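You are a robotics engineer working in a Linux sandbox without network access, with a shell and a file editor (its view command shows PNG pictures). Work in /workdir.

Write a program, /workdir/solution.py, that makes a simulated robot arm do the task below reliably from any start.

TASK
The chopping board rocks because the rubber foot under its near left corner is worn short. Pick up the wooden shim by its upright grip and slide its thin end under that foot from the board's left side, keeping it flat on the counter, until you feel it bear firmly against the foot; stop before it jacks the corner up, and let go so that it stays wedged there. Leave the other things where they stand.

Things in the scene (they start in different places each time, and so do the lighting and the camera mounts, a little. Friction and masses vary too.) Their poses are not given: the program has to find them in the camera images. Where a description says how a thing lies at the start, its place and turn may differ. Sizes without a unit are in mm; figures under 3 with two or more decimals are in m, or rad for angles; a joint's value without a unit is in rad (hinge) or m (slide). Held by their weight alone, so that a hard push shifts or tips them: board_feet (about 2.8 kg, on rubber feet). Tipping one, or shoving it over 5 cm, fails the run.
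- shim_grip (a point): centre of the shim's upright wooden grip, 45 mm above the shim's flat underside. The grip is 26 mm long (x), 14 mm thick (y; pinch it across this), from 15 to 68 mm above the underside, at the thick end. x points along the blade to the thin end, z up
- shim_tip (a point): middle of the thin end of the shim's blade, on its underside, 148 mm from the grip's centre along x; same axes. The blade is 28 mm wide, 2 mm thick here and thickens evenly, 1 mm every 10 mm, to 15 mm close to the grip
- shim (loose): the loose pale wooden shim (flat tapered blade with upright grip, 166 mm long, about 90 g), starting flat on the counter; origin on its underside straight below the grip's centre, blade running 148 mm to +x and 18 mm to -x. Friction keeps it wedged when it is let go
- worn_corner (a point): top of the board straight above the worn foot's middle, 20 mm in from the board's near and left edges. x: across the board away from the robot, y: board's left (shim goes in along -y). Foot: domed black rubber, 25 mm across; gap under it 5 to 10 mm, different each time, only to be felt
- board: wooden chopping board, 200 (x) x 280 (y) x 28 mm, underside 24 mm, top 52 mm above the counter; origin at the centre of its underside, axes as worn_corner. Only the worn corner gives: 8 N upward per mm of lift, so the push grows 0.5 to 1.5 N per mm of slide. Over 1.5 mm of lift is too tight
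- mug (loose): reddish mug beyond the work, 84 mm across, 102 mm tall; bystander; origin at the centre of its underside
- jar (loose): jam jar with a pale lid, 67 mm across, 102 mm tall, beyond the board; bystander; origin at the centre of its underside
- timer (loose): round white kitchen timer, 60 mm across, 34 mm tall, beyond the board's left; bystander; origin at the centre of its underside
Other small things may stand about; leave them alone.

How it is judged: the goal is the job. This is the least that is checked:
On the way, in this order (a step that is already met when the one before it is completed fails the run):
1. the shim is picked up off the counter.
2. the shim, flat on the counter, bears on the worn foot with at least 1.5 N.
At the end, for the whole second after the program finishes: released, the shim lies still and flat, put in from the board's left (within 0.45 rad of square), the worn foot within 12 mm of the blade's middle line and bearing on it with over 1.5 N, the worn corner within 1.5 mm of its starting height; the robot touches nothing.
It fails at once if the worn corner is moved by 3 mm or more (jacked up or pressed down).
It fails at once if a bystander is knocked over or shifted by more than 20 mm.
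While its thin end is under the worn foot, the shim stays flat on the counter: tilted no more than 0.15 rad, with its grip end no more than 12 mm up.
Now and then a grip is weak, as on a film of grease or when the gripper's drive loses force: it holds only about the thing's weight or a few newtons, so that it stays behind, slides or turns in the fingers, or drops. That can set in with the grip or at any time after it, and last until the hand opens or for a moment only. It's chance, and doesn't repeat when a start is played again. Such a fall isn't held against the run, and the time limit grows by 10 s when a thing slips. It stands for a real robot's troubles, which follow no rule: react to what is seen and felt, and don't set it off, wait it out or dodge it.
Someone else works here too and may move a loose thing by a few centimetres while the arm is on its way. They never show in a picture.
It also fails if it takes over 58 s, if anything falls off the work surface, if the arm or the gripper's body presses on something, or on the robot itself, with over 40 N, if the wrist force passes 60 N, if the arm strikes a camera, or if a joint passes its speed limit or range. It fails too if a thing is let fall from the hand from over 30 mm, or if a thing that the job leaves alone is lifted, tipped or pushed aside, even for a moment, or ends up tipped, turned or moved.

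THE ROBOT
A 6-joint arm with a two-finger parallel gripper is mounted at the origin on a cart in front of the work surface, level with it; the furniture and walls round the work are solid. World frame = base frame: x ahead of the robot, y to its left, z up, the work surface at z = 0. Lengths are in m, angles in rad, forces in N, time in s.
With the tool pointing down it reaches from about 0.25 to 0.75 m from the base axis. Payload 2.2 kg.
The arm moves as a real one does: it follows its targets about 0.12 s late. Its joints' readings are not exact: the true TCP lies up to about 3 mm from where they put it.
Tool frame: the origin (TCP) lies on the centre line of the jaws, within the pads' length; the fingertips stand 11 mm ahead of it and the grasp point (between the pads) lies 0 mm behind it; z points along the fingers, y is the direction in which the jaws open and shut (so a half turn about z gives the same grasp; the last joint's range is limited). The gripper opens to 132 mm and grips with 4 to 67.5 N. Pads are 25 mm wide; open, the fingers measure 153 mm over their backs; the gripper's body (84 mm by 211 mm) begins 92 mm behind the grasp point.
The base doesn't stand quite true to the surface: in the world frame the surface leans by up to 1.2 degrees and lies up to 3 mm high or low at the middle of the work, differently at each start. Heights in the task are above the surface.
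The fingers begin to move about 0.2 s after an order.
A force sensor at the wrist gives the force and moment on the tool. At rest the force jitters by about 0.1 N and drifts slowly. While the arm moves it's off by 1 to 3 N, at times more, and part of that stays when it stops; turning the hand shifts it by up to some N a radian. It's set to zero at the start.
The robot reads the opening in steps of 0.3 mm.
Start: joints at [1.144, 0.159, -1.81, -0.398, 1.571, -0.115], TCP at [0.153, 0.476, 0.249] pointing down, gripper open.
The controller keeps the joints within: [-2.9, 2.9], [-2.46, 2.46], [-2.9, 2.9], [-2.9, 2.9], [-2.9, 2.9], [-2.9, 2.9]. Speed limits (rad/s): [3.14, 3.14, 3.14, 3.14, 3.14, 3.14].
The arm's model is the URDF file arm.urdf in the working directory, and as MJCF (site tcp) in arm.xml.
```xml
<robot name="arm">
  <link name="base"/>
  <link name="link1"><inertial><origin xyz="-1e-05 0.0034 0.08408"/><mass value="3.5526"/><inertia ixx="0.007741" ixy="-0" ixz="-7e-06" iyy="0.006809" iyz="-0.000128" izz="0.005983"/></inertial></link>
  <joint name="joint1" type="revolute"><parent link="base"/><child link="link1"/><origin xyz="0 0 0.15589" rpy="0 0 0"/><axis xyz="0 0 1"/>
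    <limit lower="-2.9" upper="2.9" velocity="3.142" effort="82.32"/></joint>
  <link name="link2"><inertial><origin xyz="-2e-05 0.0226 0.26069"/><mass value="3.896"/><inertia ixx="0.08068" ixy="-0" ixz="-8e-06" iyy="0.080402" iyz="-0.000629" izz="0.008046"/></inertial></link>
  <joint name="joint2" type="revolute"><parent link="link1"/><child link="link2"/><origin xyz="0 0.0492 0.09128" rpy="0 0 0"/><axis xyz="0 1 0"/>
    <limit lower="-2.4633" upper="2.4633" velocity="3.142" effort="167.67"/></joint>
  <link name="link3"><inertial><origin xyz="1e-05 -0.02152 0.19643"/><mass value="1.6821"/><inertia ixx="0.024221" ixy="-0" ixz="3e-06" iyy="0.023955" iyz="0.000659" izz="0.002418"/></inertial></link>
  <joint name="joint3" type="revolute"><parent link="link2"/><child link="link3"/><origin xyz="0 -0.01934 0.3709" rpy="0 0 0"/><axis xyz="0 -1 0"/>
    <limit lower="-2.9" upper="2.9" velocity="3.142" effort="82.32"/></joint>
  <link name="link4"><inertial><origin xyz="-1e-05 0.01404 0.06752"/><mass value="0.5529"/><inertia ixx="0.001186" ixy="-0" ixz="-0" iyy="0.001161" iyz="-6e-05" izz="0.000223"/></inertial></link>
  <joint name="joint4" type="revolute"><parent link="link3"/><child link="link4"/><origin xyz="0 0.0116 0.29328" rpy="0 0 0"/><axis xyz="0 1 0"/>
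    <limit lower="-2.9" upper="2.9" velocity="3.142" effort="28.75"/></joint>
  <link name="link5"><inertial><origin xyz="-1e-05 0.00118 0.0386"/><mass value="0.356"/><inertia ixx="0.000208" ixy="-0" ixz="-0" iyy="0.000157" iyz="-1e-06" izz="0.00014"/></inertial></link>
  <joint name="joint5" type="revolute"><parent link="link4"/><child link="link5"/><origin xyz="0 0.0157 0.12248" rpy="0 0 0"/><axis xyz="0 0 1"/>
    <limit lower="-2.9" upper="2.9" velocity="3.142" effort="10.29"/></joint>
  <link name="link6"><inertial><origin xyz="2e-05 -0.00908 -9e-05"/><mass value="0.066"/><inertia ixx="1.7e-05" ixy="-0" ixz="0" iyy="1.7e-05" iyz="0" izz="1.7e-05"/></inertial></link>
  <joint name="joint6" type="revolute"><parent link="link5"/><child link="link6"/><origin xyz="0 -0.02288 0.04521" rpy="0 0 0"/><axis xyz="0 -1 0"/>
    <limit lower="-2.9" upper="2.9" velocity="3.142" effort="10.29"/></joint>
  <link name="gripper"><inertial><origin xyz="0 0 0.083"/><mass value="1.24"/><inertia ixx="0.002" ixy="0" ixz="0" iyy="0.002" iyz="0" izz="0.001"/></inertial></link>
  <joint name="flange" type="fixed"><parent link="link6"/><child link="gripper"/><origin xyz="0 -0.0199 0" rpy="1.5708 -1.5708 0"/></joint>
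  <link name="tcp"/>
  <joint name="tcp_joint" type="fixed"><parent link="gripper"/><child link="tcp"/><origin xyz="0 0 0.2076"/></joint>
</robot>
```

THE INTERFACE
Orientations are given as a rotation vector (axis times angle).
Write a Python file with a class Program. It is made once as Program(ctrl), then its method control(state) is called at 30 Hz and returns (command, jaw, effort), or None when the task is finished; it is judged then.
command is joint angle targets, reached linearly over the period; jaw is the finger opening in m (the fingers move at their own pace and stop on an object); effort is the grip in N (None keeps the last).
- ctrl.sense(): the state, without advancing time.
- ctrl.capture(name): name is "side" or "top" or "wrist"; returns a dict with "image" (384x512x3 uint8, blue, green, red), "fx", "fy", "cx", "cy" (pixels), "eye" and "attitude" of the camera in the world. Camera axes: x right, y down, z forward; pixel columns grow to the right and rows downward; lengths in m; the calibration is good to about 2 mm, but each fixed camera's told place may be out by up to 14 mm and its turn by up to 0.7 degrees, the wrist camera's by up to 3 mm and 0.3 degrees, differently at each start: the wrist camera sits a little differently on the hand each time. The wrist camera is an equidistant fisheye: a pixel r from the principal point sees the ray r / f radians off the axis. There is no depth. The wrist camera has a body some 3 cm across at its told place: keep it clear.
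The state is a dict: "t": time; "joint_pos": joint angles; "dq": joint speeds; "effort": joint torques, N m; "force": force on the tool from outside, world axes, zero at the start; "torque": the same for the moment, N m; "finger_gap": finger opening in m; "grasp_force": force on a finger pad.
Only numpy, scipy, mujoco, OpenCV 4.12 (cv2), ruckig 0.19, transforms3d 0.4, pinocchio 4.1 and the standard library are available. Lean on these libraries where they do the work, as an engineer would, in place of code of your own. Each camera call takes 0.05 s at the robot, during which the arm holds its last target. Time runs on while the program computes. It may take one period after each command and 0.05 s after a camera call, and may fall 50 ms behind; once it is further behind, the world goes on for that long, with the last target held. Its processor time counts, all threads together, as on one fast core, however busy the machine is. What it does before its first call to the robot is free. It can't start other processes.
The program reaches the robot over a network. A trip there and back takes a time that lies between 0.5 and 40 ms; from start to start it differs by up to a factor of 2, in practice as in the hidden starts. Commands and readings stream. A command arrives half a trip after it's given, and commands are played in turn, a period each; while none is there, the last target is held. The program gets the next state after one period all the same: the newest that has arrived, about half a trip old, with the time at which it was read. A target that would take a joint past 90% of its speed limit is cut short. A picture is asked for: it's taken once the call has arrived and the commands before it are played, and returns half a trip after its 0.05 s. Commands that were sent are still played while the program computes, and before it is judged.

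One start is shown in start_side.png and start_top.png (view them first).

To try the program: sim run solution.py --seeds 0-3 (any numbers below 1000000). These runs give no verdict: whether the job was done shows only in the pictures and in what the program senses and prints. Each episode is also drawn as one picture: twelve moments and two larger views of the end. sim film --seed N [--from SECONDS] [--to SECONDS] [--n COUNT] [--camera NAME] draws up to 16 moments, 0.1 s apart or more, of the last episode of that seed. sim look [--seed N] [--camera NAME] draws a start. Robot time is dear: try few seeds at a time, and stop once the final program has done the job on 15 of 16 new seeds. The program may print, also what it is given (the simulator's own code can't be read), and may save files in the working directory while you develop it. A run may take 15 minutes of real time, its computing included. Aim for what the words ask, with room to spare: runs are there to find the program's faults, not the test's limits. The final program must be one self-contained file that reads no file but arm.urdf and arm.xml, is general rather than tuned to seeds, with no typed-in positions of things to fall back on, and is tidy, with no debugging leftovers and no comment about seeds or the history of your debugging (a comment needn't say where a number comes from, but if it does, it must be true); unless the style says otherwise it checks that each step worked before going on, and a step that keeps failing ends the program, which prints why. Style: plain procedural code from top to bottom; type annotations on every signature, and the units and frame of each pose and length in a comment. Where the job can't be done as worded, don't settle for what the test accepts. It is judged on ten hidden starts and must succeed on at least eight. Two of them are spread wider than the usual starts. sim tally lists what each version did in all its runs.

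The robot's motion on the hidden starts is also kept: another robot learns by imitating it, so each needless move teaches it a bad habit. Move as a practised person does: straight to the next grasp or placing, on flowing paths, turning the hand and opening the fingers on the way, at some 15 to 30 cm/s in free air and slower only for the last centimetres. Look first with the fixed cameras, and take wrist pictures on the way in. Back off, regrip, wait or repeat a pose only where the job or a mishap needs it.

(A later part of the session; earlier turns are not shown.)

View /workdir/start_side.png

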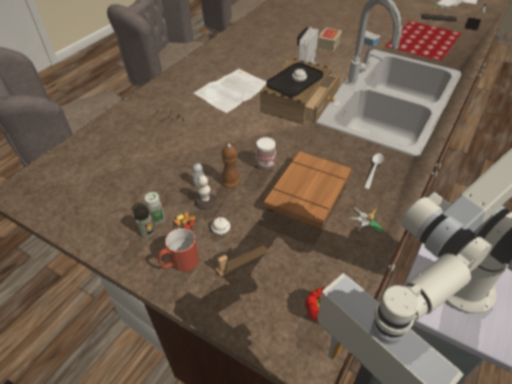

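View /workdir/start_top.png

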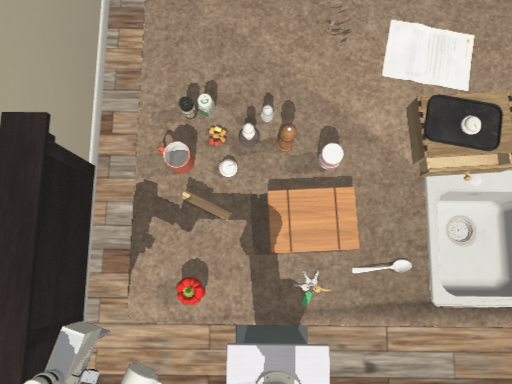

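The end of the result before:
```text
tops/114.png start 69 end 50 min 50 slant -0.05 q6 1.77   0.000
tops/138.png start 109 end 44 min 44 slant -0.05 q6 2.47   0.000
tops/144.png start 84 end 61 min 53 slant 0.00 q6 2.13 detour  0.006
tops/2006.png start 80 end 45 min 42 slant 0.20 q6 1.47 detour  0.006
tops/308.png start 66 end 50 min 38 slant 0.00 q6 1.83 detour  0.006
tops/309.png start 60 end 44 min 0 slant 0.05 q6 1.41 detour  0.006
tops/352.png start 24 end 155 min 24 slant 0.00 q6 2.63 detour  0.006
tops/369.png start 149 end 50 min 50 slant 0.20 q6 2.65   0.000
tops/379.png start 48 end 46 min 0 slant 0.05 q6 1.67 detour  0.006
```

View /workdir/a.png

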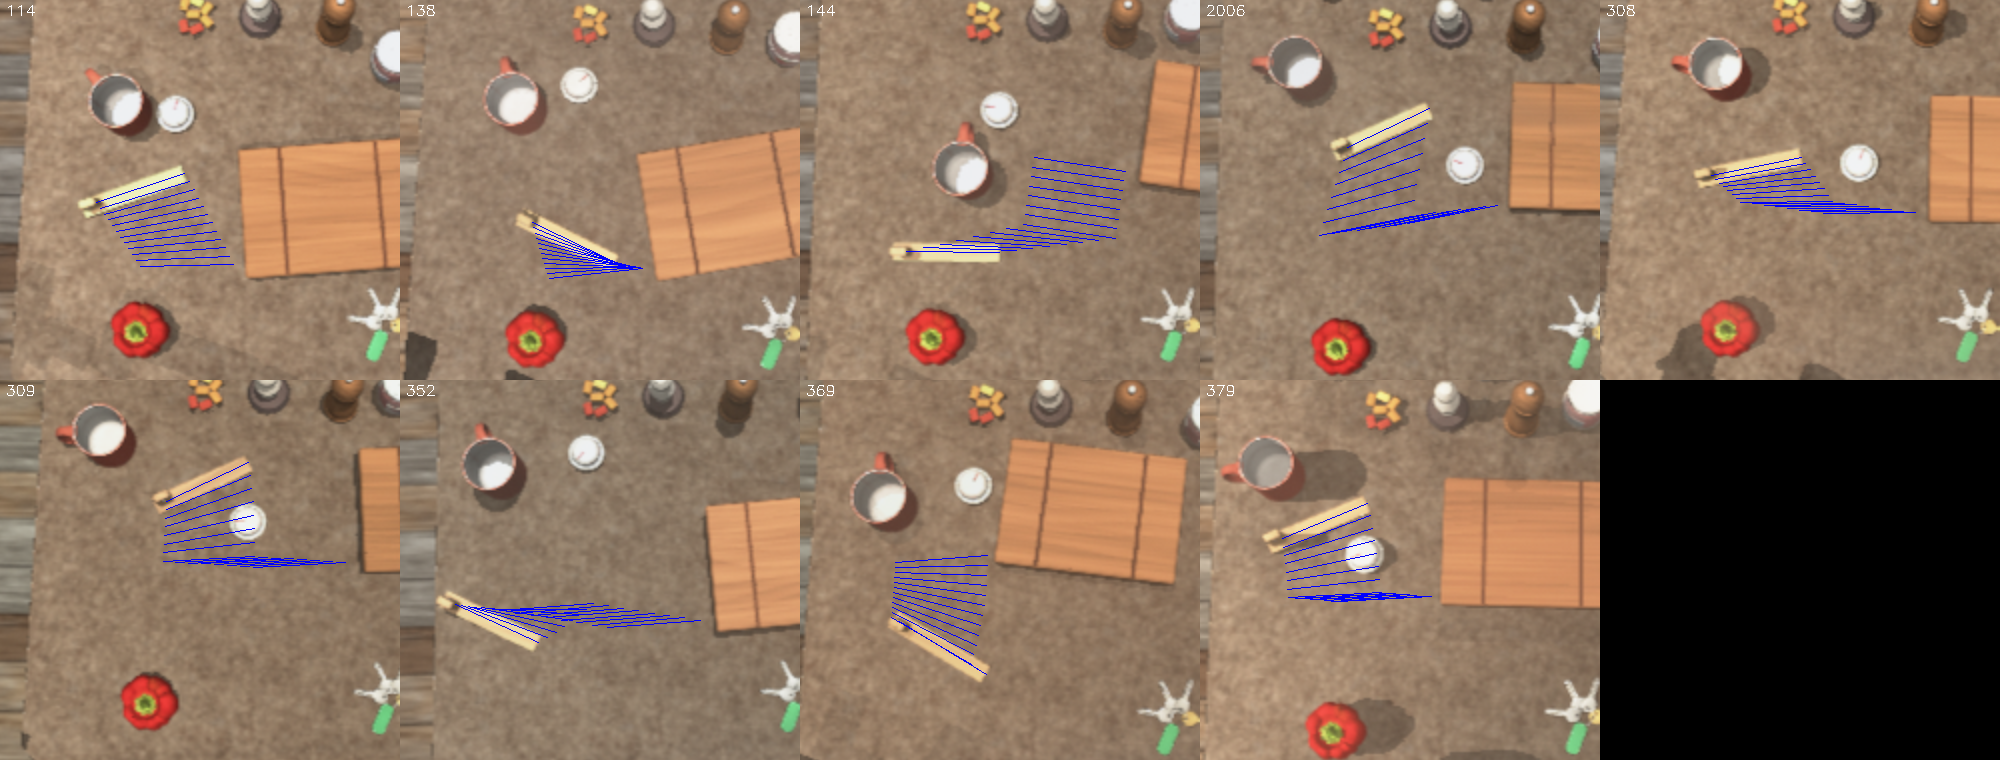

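```bash
cd /workdir && cat -n solution.py
```

```bash
cd /workdir && cat o6.py ed.py fd.py; ls; sim tally | tail -30
```

```text
     1	"""Wedge the wooden shim under the chopping board's worn foot.
     2	
     3	The top camera finds the board and the shim; the wrist camera refines both on
     4	the way in. The shim is lifted, set down in line with the foot, pressed lightly
     5	flat on the counter and slid in until the push has grown by a few newtons.
     6	
     7	Units are m, rad, N and s. The world frame is the robot's base frame, z up.
     8	A *pose* is (x, y, z, yaw) of an upright frame, in the world unless stated:
     9	  shim   origin on the underside below the grip, x towards the thin end;
    10	  foot   origin on the counter below the worn foot, x square into the board
    11	         from its left side, y away from the robot;
    12	  line   the foot frame turned a little, if need be: x is the way the shim goes in;
    13	  hand   origin at the TCP, x along tool x (the camera's side). Its commanded
    14	         pose has two more entries, pitch and roll about that frame's y and x.
    15	"""
    16	
    17	from dataclasses import dataclass, field
    18	from typing import Any, Generator, Optional
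    19	
    20	import cv2
    21	import mujoco
    22	import numpy as np
    23	from ruckig import (ControlInterface, InputParameter, OutputParameter, Ruckig,
    24	                    Synchronization)
    25	from scipy.optimize import least_squares
    26	from scipy.spatial.transform import Rotation
    27	
    28	Command = tuple[np.ndarray, float, float]  # joint targets (rad), jaw (m), grip (N)
    29	Motion = Generator[Command, None, None]
    30	Picture = dict[str, Any]
    31	
    32	# The shim, m in the shim frame.
    33	TIP_X, HEEL_X, BLADE_HALF_WIDTH = 0.148, -0.018, 0.014
    34	GRIP_TOP_Z, GRIP_HALF_LENGTH, GRIP_THICKNESS = 0.068, 0.013, 0.014
    35	GRASP_Z = 0.040                 # of the TCP as it pinches the grip
    36	
    37	# The board, m; heights are above the counter.
    38	BOARD_SIZE = (0.200, 0.280)
    39	BOARD_UNDER_Z, BOARD_TOP_Z = 0.024, 0.052
    40	FOOT_INSET = 0.020
    41	
    42	# The robot.
    43	PERIOD = 1 / 30                 # s
    44	SENSOR_HEIGHT = 0.2076          # m from the TCP up to the wrist sensor
    45	LAST_JOINT_LIMIT = 2.85         # rad
    46	JOINT_DEADBAND = np.array([3.2, 3.9, 3.2, 3.2, 1.5, 1.5]) * 1e-3  # rad lost to friction
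    47	JAW_OPEN, JAW_NARROW = 0.044, 0.030  # m
    48	FIRM_GRIP, LOOSE_GRIP = 35.0, 5.0  # N
    49	
    50	# Free motion: heights above the counter and clearances, m.
    51	LOOK_HIGH, LOOK_LOW = 0.145, 0.100  # of the TCP, for wrist pictures
    52	LIFT = 0.038                    # of the shim as it is picked up
    53	CARRY = 0.020                   # then: so low that a slipped grip stays between the fingers
    54	TRAVEL_SPEED = 0.28             # m/s
    55	CLEARANCE = 0.042               # wanted between other things and the shim's middle line
    56	LANDING_DEPTH = -0.038          # x of the shim's tip in the line frame as it comes down
    57	MAX_SLANT = 0.3                 # rad off square, to pass a thing that stands close
    58	NOSE_DOWN = 0.005               # rad of pitch as it comes down
    59	MAX_LEAN = 0.028                # rad, of the counter as the joints' readings have it
    60	
    61	# Sliding. A depth is the x of the shim's tip in the line frame, m.
    62	FEEL_DEPTH = 0.022              # the smallest gap can't close before this
    63	MAX_DEPTH = 0.100               # the largest gap has closed well before this
    64	SLIDE_SPEED, FEEL_SPEED, LANDING_SPEED = 0.040, 0.018, 0.012      # m/s
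    65	PRESS = (7.0, 9.5)              # N down on the counter, to keep the shim flat
    66	PRESS_X = 0.050                 # m in the shim frame, where that force should act
    67	BITE_PUSH = 1.5                 # N above the counter's drag: the foot is touched
    68	FIRM_PUSH, FULL_PUSH = 3.3, 5.8  # N above the drag; much more would shove the board
    69	WEDGE_TRAVEL = 0.006            # m past the bite: some 0.7 mm of lift in all
    70	
    71	# Colours, as log ratios less the counter's.
    72	ORANGE = 0.09                   # the board is redder than this and the shim isn't
    73	PAD_YELLOW = 0.45               # the finger pads are yellower than this and the shim isn't
    74	
    75	CELL = 0.002                    # m between the samples of a plan view
    76	MAP_HALF = 0.55                 # m from the foot to the edge of the map of free room
    77	FIXED = 0.0002                  # m of slack in a fit: as good as known
    78	MAX_ATTEMPTS = 7
    79	
    80	
    81	class Mishap(Exception):
    82	    """A step didn't work; the job can be taken up again from a new grasp."""
    83	
    84	
    85	# ---------------------------------------------------------------- geometry
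    86	
    87	def turn(yaw: float) -> np.ndarray:
    88	    """Rotation matrix for `yaw` (rad) about z."""
    89	    c, s = np.cos(yaw), np.sin(yaw)
    90	    return np.array([[c, -s, 0.0], [s, c, 0.0], [0.0, 0.0, 1.0]])
    91	
    92	
    93	def compose(frame: np.ndarray, local: Any) -> np.ndarray:
    94	    """World pose of the pose `local` given in `frame` (m, rad)."""
    95	    return np.append(frame[:3] + turn(frame[3]) @ local[:3], frame[3] + local[3])
    96	
    97	
    98	def relative(frame: np.ndarray, pose: np.ndarray) -> np.ndarray:
    99	    """The world `pose` expressed in `frame` (m, rad)."""
   100	    yaw = (pose[3] - frame[3] + np.pi) % (2 * np.pi) - np.pi
   101	    return np.append(turn(-frame[3]) @ (pose[:3] - frame[:3]), yaw)
   102	
   103	
   104	def tip_in(frame: np.ndarray, shim: np.ndarray) -> np.ndarray:
   105	    """Pose of the shim's tip in the foot or line `frame`: depth, side, height (m), yaw."""
   106	    return relative(frame, compose(shim, (TIP_X, 0, 0, 0)))
   107	
   108	
   109	def miss_at_foot(foot: np.ndarray, shim: np.ndarray) -> float:
   110	    """Distance (m) of the foot from the blade's middle line."""
   111	    return abs(relative(shim, foot)[1])
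   112	
   113	
   114	# ------------------------------------------------------------------ vision
   115	
   116	def take_picture(ctrl: Any, name: str, counter: dict[str, np.ndarray]) -> Picture:
   117	    """A picture with layers added: log lightness, yellowness and redness. The last
   118	    two are log colour ratios, which shadows hardly change, less the counter's.
   119	    `counter` keeps those by camera, read from the middle of its first picture."""
   120	    picture = dict(ctrl.capture(name), fisheye=name == "wrist")
   121	    blue, green, red = cv2.split(cv2.log(picture["image"].astype(np.float32) + 2))
   122	    glare = np.maximum(green - np.float32(np.log(200)), 0)  # bright light bleaches the shim
   123	    ratios = np.stack([green - blue + 0.4 * glare, red - green])
   124	    if name not in counter:
   125	        counter[name] = np.median(ratios[:, 40:240:4, 130:380:4], axis=(1, 2), keepdims=True)
   126	    picture["yellow"], picture["red"] = ratios - counter[name]
   127	    picture["light"] = green
   128	    picture["axes"] = Rotation.from_rotvec(picture["attitude"]).as_matrix()
   129	    return picture
   130	
   131	
   132	def project(picture: Picture, points: np.ndarray) -> np.ndarray:
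   133	    """Pixels (column, row) of world points (m)."""
   134	    rays = (points - picture["eye"]) @ picture["axes"]
   135	    if picture["fisheye"]:
   136	        radius = np.hypot(rays[..., 0], rays[..., 1]) + 1e-12
   137	        scale = np.arctan2(radius, rays[..., 2]) / radius
   138	    else:
   139	        scale = 1 / rays[..., 2]
   140	    return (rays[..., :2] * scale[..., None] * (picture["fx"], picture["fy"])
   141	            + (picture["cx"], picture["cy"]))
   142	
   143	
   144	def sample(picture: Picture, pixels: np.ndarray, layer: str) -> np.ndarray:
   145	    """One of the picture's layers at a grid of pixels; NaN outside the picture."""
   146	    return cv2.remap(picture[layer], pixels.astype(np.float32), None, cv2.INTER_LINEAR,
   147	                     borderValue=np.nan)
   148	
   149	
   150	def plan_view(picture: Picture, centre: np.ndarray, half: float) -> list[np.ndarray]:
   151	    """Yellowness, redness and lightness on a level square of half side `half` (m)
   152	    about the world point `centre` (m). Columns run along world x and rows along
   153	    y, one CELL apart."""
   154	    steps = np.arange(-half, half, CELL)
   155	    x, y = np.meshgrid(steps, steps)
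   156	    pixels = project(picture, centre + np.dstack([x, y, 0 * x]))
   157	    return [np.nan_to_num(sample(picture, pixels, layer), nan=-1.0)
   158	            for layer in ("yellow", "red", "light")]
   159	
   160	
   161	def counter_grain(picture: Picture, centre: np.ndarray, half: float) -> np.ndarray:
   162	    """Plan view (see there) of the counter's mottling; zero on things and shadow edges."""
   163	    yellow, red, light = (cv2.GaussianBlur(layer, (0, 0), 1)
   164	                          for layer in plan_view(picture, centre, half))
   165	    grain = light - cv2.GaussianBlur(light, (0, 0), 3)
   166	    bare = (np.abs(yellow) < 0.08) & (np.abs(red) < 0.06) & (np.abs(grain) < 0.08)
   167	    return grain * cv2.erode(bare.astype(np.uint8), np.ones((7, 7)))
   168	
   169	
   170	def top_camera_error(top: Picture, wrist: Picture) -> Optional[np.ndarray]:
   171	    """How far off (world x, y; m) the top camera sees the counter below the wrist camera."""
   172	    centre, half, reach = wrist["eye"] * (1, 1, 0), 0.13, 0.044  # m
   173	    match = cv2.matchTemplate(counter_grain(top, centre, half + reach),
   174	                              counter_grain(wrist, centre, half), cv2.TM_CCORR_NORMED)
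   175	    _, score, _, peak = cv2.minMaxLoc(match)
   176	    return CELL * np.array(peak) - reach if score > 0.2 else None
   177	
   178	
   179	def search_board(picture: Picture) -> Optional[np.ndarray]:
   180	    """World pose of the foot, from a board-sized orange patch within the arm's reach."""
   181	    centre, half = np.array([0.5, 0.0, BOARD_TOP_Z]), 0.45  # m, world
   182	    yellow, red, _ = plan_view(picture, centre, half)
   183	    orange = ((yellow + red > 0.22) & (yellow > 0.05)).astype(np.uint8)
   184	    orange = cv2.morphologyEx(orange, cv2.MORPH_CLOSE, np.ones((3, 3)))
   185	    orange = cv2.morphologyEx(orange, cv2.MORPH_OPEN, np.ones((41, 41)))
   186	    for outline in cv2.findContours(orange, cv2.RETR_EXTERNAL, cv2.CHAIN_APPROX_NONE)[0]:
   187	        middle, sides, degrees = cv2.minAreaRect(outline)
   188	        if np.allclose(np.sort(sides) * CELL, BOARD_SIZE, atol=0.025):
   189	            long_axis = np.radians(degrees) + (sides[0] < sides[1]) * np.pi / 2
   190	            board = np.array([*(centre[:2] - half + CELL * np.array(middle)), 0.0,
   191	                              long_axis % np.pi - np.pi])
   192	            return compose(board, (FOOT_INSET - BOARD_SIZE[1] / 2,
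   193	                                   FOOT_INSET - BOARD_SIZE[0] / 2, 0, 0))
   194	    return None
   195	
   196	
   197	def search_shim(picture: Picture, guess: np.ndarray, reach: float,
   198	                swing: float) -> np.ndarray:
   199	    """World pose of the most shim-like yellow bar within about `reach` (m) and
   200	    `swing` (rad) of the pose `guess`. Things that may hide it count neither way."""
   201	    level_z = 0.008  # m, the blade's mean height
   202	    # Seen from the blade's side, the grip lengthens the bar behind the heel.
   203	    eye = relative(guess, np.append(picture["eye"], 0))
   204	    stretch = (eye[2] - level_z) / (eye[2] - GRIP_TOP_Z)
   205	    back_x = min(HEEL_X, eye[0] - (eye[0] + GRIP_HALF_LENGTH) * stretch)  # m, shim frame
   206	    middle_x, half = (TIP_X + back_x) / 2, reach + 0.1
   207	    centre = compose(guess, (middle_x, 0, level_z, 0))[:3]
   208	    yellow, red, _ = plan_view(picture, centre, half)
   209	    vote = np.clip((yellow - 0.06) / 0.03, -1, 1)
   210	    vote[(yellow < -0.12) | (yellow > PAD_YELLOW) | (red > ORANGE)] = 0
   211	    size = len(vote)
   212	    bar = np.array([TIP_X - back_x, 2 * BLADE_HALF_WIDTH]) / CELL
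   213	    inner, outer = (tuple(int(side + rim) | 1 for side in bar) for rim in (-2, 10))
   214	    best_score, best = -np.inf, guess
   215	    for yaw in guess[3] + np.arange(-swing, swing + 1e-6, 0.05):
   216	        warp = cv2.getRotationMatrix2D((size / 2, size / 2), np.degrees(yaw), 1)
   217	        level = cv2.warpAffine(vote, warp, (size, size))
   218	        _, score, _, peak = cv2.minMaxLoc(1.5 * cv2.blur(level, inner) - cv2.blur(level, outer))
   219	        if score > best_score:
   220	            middle = centre[:2] - half + CELL * cv2.invertAffineTransform(warp) @ (*peak, 1)
   221	            best_score = score
   222	            best = compose(np.array([*middle, guess[2], yaw]), (-middle_x, 0, 0, 0))
   223	    return best
   224	
   225	
   226	def map_room(top: Picture, foot: np.ndarray) -> np.ndarray:
   227	    """Plan view, centred on the foot, of the distance (m) to the nearest thing
   228	    other than the board and the shim."""
   229	    yellow, red, _ = (cv2.GaussianBlur(layer, (0, 0), 1)
   230	                      for layer in plan_view(top, foot[:3] + (0, 0, 0.03), MAP_HALF))
   231	    taken = ((red > ORANGE) | ((red < -0.08) & (yellow < 0))).astype(np.uint8)
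   232	    taken = cv2.morphologyEx(taken, cv2.MORPH_CLOSE, np.ones((5, 5)))
   233	    corners = [(x, y, 0) for x in (0, BOARD_SIZE[1]) for y in (0, BOARD_SIZE[0])]
   234	    corners = (np.array(corners) - FOOT_INSET) @ turn(foot[3]).T  # m from the foot, world axes
   235	    board = cv2.convexHull(((corners[:, :2] + MAP_HALF) / CELL).astype(np.int32))
   236	    cv2.fillConvexPoly(taken, board, 0)
   237	    taken = cv2.morphologyEx(taken, cv2.MORPH_OPEN, np.ones((9, 9)))
   238	    return CELL * cv2.distanceTransform(1 - taken, cv2.DIST_L2, 5)
   239	
   240	
   241	def edge(start: Any, end: Any, outward: Any, count: int) -> np.ndarray:
   242	    """`count` rows of (point, outward direction) along a straight edge (m, own frame)."""
   243	    return np.hstack([np.linspace(start, end, count), np.tile(outward, (count, 1))])
   244	
   245	
   246	def shim_outline(eye: np.ndarray) -> np.ndarray:
   247	    """The shim's silhouette from the point `eye`, both in the shim frame (m)."""
   248	    edges = [edge((TIP_X, -0.010, 0.001), (TIP_X, 0.010, 0.001), (1, 0, 0), 8)]
   249	    for side in (-1, 1):
   250	        y = side * BLADE_HALF_WIDTH
   251	        top = side * eye[1] < BLADE_HALF_WIDTH
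   252	        edges.append(edge((0.018, y, 0.015 * top), (0.143, y, 0.0025 * top), (0, side, 0), 26))
   253	        edges.append(edge((-0.014, y, 0.015 * top), (0.013, y, 0.015 * top), (0, side, 0), 7))
   254	    back = (-GRIP_HALF_LENGTH + 0.0005, 0, GRIP_TOP_Z - 0.001)  # the edge is rounded
   255	    edges.append(edge(np.add(back, (0, -0.003, 0)), np.add(back, (0, 0.003, 0)), (-1, 0, 0), 6))
   256	    return np.vstack(edges)
< truncated lines 257-627 >
...then = dict(wrist, eye=scene.grasp_view["eye"], axes=scene.grasp_view["axes"])
   628	    shim = fit_shim(as_then, scene.shim, scene.foot, 0.01, 0.1)
   629	    if shim is None or np.linalg.norm((shim - scene.shim)[:3]) > 0.003:
   630	        raise Mishap("the shim slipped in the fingers")
   631	
   632	
   633	def landing_pose(scene: Scene, height: float) -> np.ndarray:
   634	    """World pose of the hand that holds the shim in line with the foot, short of
   635	    the board, `height` (m) above the level at which it was grasped."""
   636	    shim = compose(slide_line(scene), (LANDING_DEPTH - TIP_X, 0, 0, 0))
   637	    shim[2] = scene.shim[2] + height
   638	    return hand_for(scene, shim)
   639	
   640	
   641	def leg_cost(scene: Scene, start: np.ndarray, end: np.ndarray) -> float:
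   642	    """Length (m) of the straight way between two hand poses (world; m, rad),
   643	    counted several times over where the held shim passes close to something."""
   644	    crowding = np.maximum(CLEARANCE - room_at(scene, np.linspace(start, end, 20)), 0) / 0.01
   645	    return float(np.hypot(*(end - start)[:2]) * (1 + 2 * np.mean(crowding ** 2)))
   646	
   647	
   648	def plan_detour(scene: Scene, start: np.ndarray, end: np.ndarray) -> Optional[np.ndarray]:
   649	    """A hand pose to pass between the hand poses `start` and `end` (world; m, rad),
   650	    so that the shim keeps clear of other things; None if straight on is about as good."""
   651	    axes = turn(scene.foot[3])
   652	    back, side, _ = (start - end)[:3] @ axes  # m along the foot frame's axes
   653	    best, least = None, leg_cost(scene, start, end) - 0.03
   654	    if least < np.hypot(back, side):
   655	        return None
   656	    for x in np.linspace(min(back, 0) - 0.04, 0, 6):  # never nearer the board than `end`
   657	        for y in np.linspace(min(side, 0) - 0.08, max(side, 0) + 0.08, 10):
   658	            via = end + np.append(axes @ (x, y, 0), 0)
   659	            cost = leg_cost(scene, start, via) + leg_cost(scene, via, end)
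   660	            if cost < least:
   661	                best, least = via, cost
   662	    return best
   663	
   664	
   665	def drawn_back(scene: Scene, start: np.ndarray) -> np.ndarray:
   666	    """World pose of the hand once it has slid the shim's tip clear of the board
   667	    from the hand pose `start`; between the feet it may veer away from other things."""
   668	    depth, side, _, yaw = tip_in(scene.foot, scene.shim)
   669	    straight = compose(start, ((LANDING_DEPTH - depth) / np.cos(yaw), 0, 0.001, 0))
   670	    far_foot = BOARD_SIZE[0] - 2 * FOOT_INSET  # m; these are all y in the foot frame
   671	    if not 0.02 < side < far_foot:
   672	        return straight
   673	    low, high = min(side, 0.035), max(side, far_foot - 0.035)
   674	    left = np.append(turn(scene.foot[3])[:, 1], 0)
   675	    ends = [straight + left * (np.clip(side + veer, low, high) - side)
   676	            for veer in (0, -0.02, 0.02, -0.04, 0.04, -0.06, 0.06)]
   677	    rooms = [room_at(scene, np.linspace(start, end, 9)[5:]).min() for end in ends]
   678	    return ends[np.argmax(np.minimum(rooms, CLEARANCE))]
   679	
   680	
   681	def carry(arm: Arm, scene: Scene) -> Motion:
   682	    """Lift the shim and bring it just above the counter, in line with the foot."""
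   683	    if tip_in(scene.foot, scene.shim)[0] > LANDING_DEPTH + 0.004:
   684	        yield from move(arm, drawn_back(scene, planned_pose(arm)))
   685	        for _ in range(5):  # the arm follows late
   686	            yield from hold(arm)
   687	        look_in_hand(arm, scene)
   688	    scene.bite = None
   689	    start, end = planned_pose(arm), landing_pose(scene, CARRY)
   690	    detour = plan_detour(scene, start, end)
   691	
   692	    # Straight up until clear of the counter, then across while still rising.
   693	    aim(arm, start + (0, 0, LIFT, 0))
   694	    for _ in range(5):
   695	        yield from step(arm)
   696	    aim(arm, (end if detour is None else detour) + (0, 0, LIFT - CARRY, 0))
   697	    arm.plan.per_dof_synchronization = [
   698	        Synchronization.No if axis == 2 else Synchronization.Phase for axis in range(6)]
   699	    while planned_pose(arm)[2] < arm.plan.target_position[2] - 0.002:
   700	        yield from step(arm)
   701	    if detour is not None:
   702	        yield from move(arm, detour, early=0.25)
   703	    yield from move(arm, end, early=0.35)
   704	    picture = look(arm, "wrist")
   705	    check_grasp(scene, picture)
   706	    place_foot(scene, picture)
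   707	
   708	    distance = np.hypot(*(landing_pose(scene, 0) - start)[:2])
   709	    aim(arm, landing_pose(scene, MAX_LEAN * distance + 0.005), (0, 0, -LANDING_SPEED))
   710	    arm.plan.target_position = np.add(arm.plan.target_position, (0, 0, 0, 0, NOSE_DOWN, 0))
   711	    yield from follow(arm)
   712	    check_grasp(scene, look(arm, "wrist"))
   713	
   714	
   715	def wrench(arm: Arm, scene: Scene) -> np.ndarray:
   716	    """Force (N) and moment about the sensor (N m) on the tool, in the line's axes."""
   717	    axes = turn(slide_line(scene)[3])
   718	    return np.append(arm.state["force"] @ axes, arm.state["torque"] @ axes)
   719	
   720	
   721	def glide(arm: Arm, scene: Scene, speed: float, climb: float, pitch: float = 0.0,
   722	          roll: float = 0.0) -> Motion:
   723	    """One period along the line to the foot at `speed`, rising at `climb` (m/s)
   724	    and tilting (rad/s) about the point of the underside that is pressed."""
   725	    miss = relative(held_shim(scene, planned_pose(arm)), scene.foot)[1]
   726	    velocity = np.array([speed, np.clip(4 * miss, -speed / 2, speed / 2), climb])
   727	    velocity += np.cross((roll, pitch, 0), (-PRESS_X, 0, GRASP_Z))
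   728	    yield from drive(arm, [*(turn(slide_line(scene)[3]) @ velocity), 0.0, pitch, roll])
   729	
   730	
   731	def touch_down(arm: Arm, scene: Scene) -> Motion:
   732	    """Lower the shim until the counter is felt; the readings in the air give the tare."""
   733	    readings = []
   734	    while len(readings) < 5 or wrench(arm, scene)[2] < np.median(readings, axis=0)[2] + 2:
   735	        readings.append(wrench(arm, scene))
   736	        shim = held_shim(scene, hand_pose(arm))
   737	        if scene.shim[2] - shim[2] > 0.005 + MAX_LEAN * np.hypot(*(shim - scene.shim)[:2]):
   738	            raise Mishap("the counter isn't felt through the grip")
   739	        clear = tip_in(slide_line(scene), shim)[0] < -FOOT_INSET
   740	        yield from glide(arm, scene, 0.02 * clear, -LANDING_SPEED)
   741	    scene.tare = np.median(readings[-12:-1], axis=0)
   742	    scene.foot[2] = held_shim(scene, hand_pose(arm))[2]
   743	
   744	
   745	def look_at_corner(arm: Arm, scene: Scene) -> None:
   746	    """Refine the foot's pose once the board's corner has come into the wrist's view."""
   747	    foot = fit_foot(look(arm, "wrist"), scene.foot)
   748	    if foot is not None:
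   749	        scene.foot[:2], scene.foot_seen = foot[:2], True
   750	
   751	
   752	def foot_push(scene: Scene, track: np.ndarray) -> float:
   753	    """The share of the push (N) that the counter's friction doesn't explain, from
   754	    rows of depth (m), drag (N) and press (N). Until the foot is felt, the
   755	    friction is learnt from the stretch a little behind."""
   756	    depths = track[:, 0]
   757	    behind = (depths > max(depths[-1] - 0.035, depths[0] + 0.003)) & (depths < depths[-1] - 0.008)
   758	    if scene.bite is None and behind.sum() >= 10:
   759	        scene.friction = track[behind, 1].sum() / track[behind, 2].sum()
   760	    _, drag, press = track[-3:].mean(axis=0)
   761	    return 0.0 if scene.friction is None else drag - scene.friction * press
   762	
   763	
   764	def slide(arm: Arm, scene: Scene) -> Motion:
   765	    """Slide the shim in, flat on the counter, until it bears firmly on the foot."""
   766	    scene.sliding = True
   767	    first = held_shim(scene, hand_pose(arm))
   768	    next_look = -0.004  # depth, m
   769	    track = []          # rows of depth (m), drag (N), press (N)
   770	    for _ in range(round(12.0 / PERIOD)):
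   771	        felt = wrench(arm, scene) - scene.tare
   772	        arm.pressing = np.linalg.norm(felt[:3]) > 2
   773	        shim = held_shim(scene, hand_pose(arm))
   774	        depth = tip_in(slide_line(scene), shim)[0]
   775	        track.append((depth, -felt[0], felt[2]))
   776	        rows = np.array(track)
   777	        travel = depth - rows[0, 0]
   778	
   779	        # A weak grip can't press, or sinks down the shim's grip.
   780	        if len(rows) > 30 and rows[-30:, 2].max() < 0.7 * PRESS[0]:
   781	            raise Mishap("the grip is too weak to press the shim down")
   782	        if first[2] - shim[2] > 0.005 + MAX_LEAN * travel:
   783	            raise Mishap("the fingers slide down the grip")
   784	
   785	        push = foot_push(scene, rows)
   786	        _, drag, press = rows[-3:].mean(axis=0)
   787	        if scene.bite is None and push > BITE_PUSH and depth > FEEL_DEPTH:
   788	            scene.bite = depth
   789	        past = 0.0 if scene.bite is None else depth - scene.bite
   790	        if scene.bite is not None and press > PRESS[0] / 2:
   791	            if push > FULL_PUSH or (past > WEDGE_TRAVEL and push > FIRM_PUSH):
   792	                scene.push = push
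   793	                return
   794	            if travel > 0.003 and (push < BITE_PUSH / 2 or past > 2 * WEDGE_TRAVEL):
   795	                scene.bite = None  # that wasn't the foot
   796	        if depth > MAX_DEPTH:
   797	            raise Mishap("the foot isn't felt")
   798	        if drag > 20 or (depth <= FEEL_DEPTH and push > FULL_PUSH):
   799	            raise Mishap("the shim is caught on something")
   800	
   801	        if not scene.foot_seen and depth > next_look:
   802	            if depth > FEEL_DEPTH:
   803	                raise Mishap("the board's corner isn't seen")
   804	            look_at_corner(arm, scene)
   805	            next_look = depth + 0.008
   806	
   807	        # Yield to the counter in height, pitch and roll, so that the shim lies flat.
   808	        surplus = felt[2] - np.clip(felt[2], *PRESS)
   809	        climb = min(surplus * (0.0005 if surplus > 0 else 0.0008), 0.006)
   810	        pitch = roll = 0.0
   811	        if scene.bite is None:
   812	            speed = np.interp(depth, (FEEL_DEPTH - 0.012, FEEL_DEPTH), (SLIDE_SPEED, FEEL_SPEED))
   813	            if travel > 0.002:  # once it slides, friction has no sideways part
   814	                pitch = 0.02 * (felt[4] + (SENSOR_HEIGHT + GRASP_Z) * felt[0] + PRESS_X * felt[2])
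   815	                roll = np.clip(0.12 * felt[3], -0.012, 0.012)
   816	        else:
   817	            left = min(1 - push / FULL_PUSH, 1 - past / WEDGE_TRAVEL)
   818	            speed = FEEL_SPEED * np.clip(0.6 * left, 0.16, 1)
   819	        speed *= np.clip(press / (PRESS[0] / 2), 0, 1)  # only go in while pressed flat
   820	        yield from glide(arm, scene, speed, climb, pitch, roll)
   821	    raise Mishap("the shim doesn't go in")
   822	
   823	
   824	def let_go(arm: Arm, scene: Scene) -> Motion:
   825	    """Open the fingers; a shim that may be in the air is first put back down."""
   826	    if arm.holding:
   827	        arm.holding = False
   828	        level = scene.foot[2] if scene.sliding else scene.shim[2]  # m, the counter's height
   829	        if not scene.sliding:
   830	            yield from hold(arm)
   831	            hand = planned_pose(arm)
   832	            drop = held_shim(scene, hand)[2] - level
   833	            if drop > 0.002 and arm.state["finger_gap"] > GRIP_THICKNESS - 0.004:
   834	                arm.effort = LOOSE_GRIP  # lets a slipped shim settle in the fingers
   835	                yield from move(arm, hand - (0, 0, drop, 0))
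   836	        scene.shim = held_shim(scene, hand_pose(arm))
   837	        scene.shim[2] = level
   838	    arm.jaw = opening(scene)
   839	    for _ in range(round(1.0 / PERIOD)):
   840	        if arm.state["finger_gap"] > JAW_NARROW - 0.002:
   841	            break
   842	        yield from hold(arm)
   843	    arm.pressing = scene.sliding = False
   844	
   845	
   846	def check_wedge(arm: Arm, scene: Scene) -> None:
   847	    """The released shim must lie under the foot, as far in as the hand took it."""
   848	    picture = look(arm, "wrist")
   849	    shim = fit_shim(picture, scene.shim, scene.foot, FIXED, 0.03)
   850	    foot = fit_foot(picture, scene.foot)
   851	    if shim is None or foot is None:
   852	        raise Mishap("the wedged shim isn't seen")
   853	    short = -relative(scene.shim, shim)[0]
   854	    scene.shim, scene.foot[:2] = shim, foot[:2]
   855	    if miss_at_foot(scene.foot, shim) > 0.009:
   856	        raise Mishap("the shim lies beside the foot")
   857	    if short > 0.003 and scene.push < FULL_PUSH:
   858	        raise Mishap("the shim stayed behind the fingers")
   859	
   860	
   861	def wedge_shim(arm: Arm) -> Motion:
   862	    """The whole job, taken up again from a new grasp after a mishap."""
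   863	    start_motion(arm)
   864	    scene = survey(arm)
   865	    if scene is None:
   866	        print("Stopped: the board isn't seen from above.")
   867	        return
   868	    for _ in range(MAX_ATTEMPTS):
   869	        try:
   870	            yield from reach_shim(arm, scene)
   871	            yield from grasp(arm, scene)
   872	            if scene.tare is None or not lined_up(scene):
   873	                yield from carry(arm, scene)
   874	                yield from touch_down(arm, scene)
   875	            yield from slide(arm, scene)
   876	            yield from let_go(arm, scene)
   877	            yield from move(arm, planned_pose(arm) + (0, 0, 0.065, 0))
   878	            check_wedge(arm, scene)
   879	            print(f"Done: wedged with {scene.push:.1f} N of push at the foot, which is "
   880	                  f"{1000 * miss_at_foot(scene.foot, scene.shim):.1f} mm off the middle line.")
   881	            return
   882	        except Mishap as mishap:
   883	            print(f"At {arm.state['t']:.1f} s: {mishap}.")
   884	            yield from let_go(arm, scene)
   885	    yield from move(arm, planned_pose(arm) + (0, 0, 0.065, 0))
   886	    print(f"Stopped: the shim isn't wedged after {MAX_ATTEMPTS} attempts.")
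   887	
   888	
   889	class Program:
   890	    """Hands the job's commands to the robot, one each period."""
   891	
   892	    def __init__(self, ctrl: Any) -> None:
   893	        cv2.setNumThreads(1)
   894	        model = mujoco.MjModel.from_xml_path("arm.xml")
   895	        self.arm = Arm(ctrl, model, mujoco.MjData(model))
   896	        self.job = wedge_shim(self.arm)
   897	
   898	    def control(self, state: dict[str, Any]) -> Optional[Command]:
   899	        self.arm.state = state
   900	        return next(self.job, None)
```

```text
import pickle,glob,numpy as np,cv2,solution as S,off,time
base=pickle.load(open(sorted(glob.glob('data/p0*'))[0],'rb'))['top'];out=[]
class A: pass
for f in sorted(glob.glob('tops/*')):
    a=A();raw=cv2.imread(f);a.ctrl=off.C(dict(base,image=raw));a.counter_colour={};sc=S.survey(a)
    if sc is None: print(f,'NO BOARD');continue
    nofit=S.fit_shim(sc.top_view,sc.shim,sc.foot,.0002,.1) is None
    sc.in_hand=np.array([0,0,-.04,0]);s0=st=S.hand_for(sc,sc.shim)
    if S.tip_in(sc.foot,sc.shim)[0]>-.034: st=S.drawn_back(sc,st)
    e=S.landing_pose(sc,.02);t1=time.time();v=S.plan_detour(sc,st,e);t2=time.time()
    path=np.linspace(st,e,12) if v is None else np.vstack([np.linspace(st,v,8),np.linspace(v,e,8)])
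    path=np.vstack([np.linspace(s0,st,3),path]);r=S.room_at(sc,path);q6=np.arctan2(s0[1],s0[0])-np.arcsin(.057/np.hypot(*s0[:2]))-s0[3]
    if r.min()<.034 or v is not None or abs(sc.slant)>.01 or nofit or q6>2.85:
        print(f,'start %.0f end %.0f min %.0f slant %.2f q6 %.2f'%(r[0]*1e3,r[-1]*1e3,r.min()*1e3,sc.slant,q6),'detour'*(v is not None),'NOFIT'*nofit,'%.3f'%(t2-t1))
        im=cv2.resize(raw,None,fx=2,fy=2)
        for h in path:
            u=(2*S.project(sc.top_view,np.array([h[:3],S.compose(h,(.148,0,0,0))[:3]])*(1,1,0))).astype(int);cv2.line(im,u[0],u[1],(255,0,0))
        im=im[260:640,230:630].copy();cv2.putText(im,f[5:-4],(5,15),0,.5,(255,255,255));out.append(im)
out+=[out[0]*0]*(-len(out)%5)
cv2.imwrite('a.png',np.vstack([np.hstack(out[i:i+5]) for i in range(0,len(out),5)]))
s=open('solution.py').read()
def rep(a,b):
    global s
    assert s.count(a)>=1,a
    s=s.replace(a,b)
def block(a,b,new):
    global s
    i=s.index(a);j=s.index(b,i);s=s[:i]+new+s[j:]
def save(): open('solution.py','w').write(s)
import cv2,glob,sys,numpy as np
o=[]
for s in sys.argv[1:]:
    im=cv2.imread(sorted(glob.glob(f'pics/part_*_{s}.png'))[-1]).astype(int);d=np.clip(128+2*(im[:,600:]-im[:,:600]),0,255).astype(np.uint8)[90:390,130:460]
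    d=cv2.resize(d,None,fx=1.5,fy=1.5);cv2.putText(d,s,(5,20),0,.7,(0,0,0));o.append(d)
cv2.imwrite('a.png',np.vstack([np.hstack(o[i:i+4]) for i in range(0,len(o),4)]))
a.png
arm.urdf
arm.xml
b.png
data
dbg.py
df.py
ed.py
fd.py
fuzz.py
g.png
g0.png
g1.png
harness.py
inj_a.py
inj_b.py
inj_c.py
inj_d.py
inject.py
k.py
lift.py
liftprobe.py
o.txt
o2.py
o3.py
o4.py
o5.py
o6.py
off.py
pd.py
pics
pj.py
pl.py
pl2.py
plot.py
pr.py
probe0.py
probe1.py
solution.py
start_side.png
start_top.png
tops
v.py
w0.png
w1.png
w2.png
w3.png
z.py
version 1, probe0.py: 2 runs, on seeds 0-1; peak wrist force 0 N, highest fall 0 mm, largest shift of a thing to be left alone 0 mm
version 2, probe1.py: 2 runs, on seeds 0-1; peak wrist force 18 N, highest fall 0 mm, largest shift of a thing to be left alone 17 mm
version 3, dbg.py: 4 runs, on seeds 0-3; peak wrist force 16 N, highest fall 0 mm, largest shift of a thing to be left alone 0 mm
version 4, dbg.py: 4 runs, on seeds 1,4-6; peak wrist force 15 N, highest fall 0 mm, largest shift of a thing to be left alone 0 mm
version 5, dbg.py: 4 runs, on seeds 100,131,141,144; peak wrist force 11 N, highest fall 0 mm, largest shift of a thing to be left alone 12 mm
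version 6, inj_a.py: 1 runs, on seeds 141; peak wrist force 10 N, highest fall 0 mm, largest shift of a thing to be left alone 25 mm
version 7, inj_b.py: 1 runs, on seeds 7; peak wrist force 2 N, highest fall 27 mm, largest shift of a thing to be left alone 0 mm
version 8, inj_d.py: 1 runs, on seeds 6; peak wrist force 10 N, highest fall 0 mm, largest shift of a thing to be left alone 0 mm
version 9, inj_c.py: 1 runs, on seeds 8; peak wrist force 13 N, highest fall 0 mm, largest shift of a thing to be left alone 0 mm
version 10, inj_a.py: 2 runs, on seeds 6,141; peak wrist force 17 N, highest fall 0 mm, largest shift of a thing to be left alone 0 mm
version 11, inj_b.py: 2 runs, on seeds 7,134; peak wrist force 15 N, highest fall 19 mm, largest shift of a thing to be left alone 0 mm
version 12, solution.py: 8 runs, on seeds 2000-2007; peak wrist force 14 N, highest fall 0 mm, largest shift of a thing to be left alone 4 mm
The program as it stands hasn't run.
```

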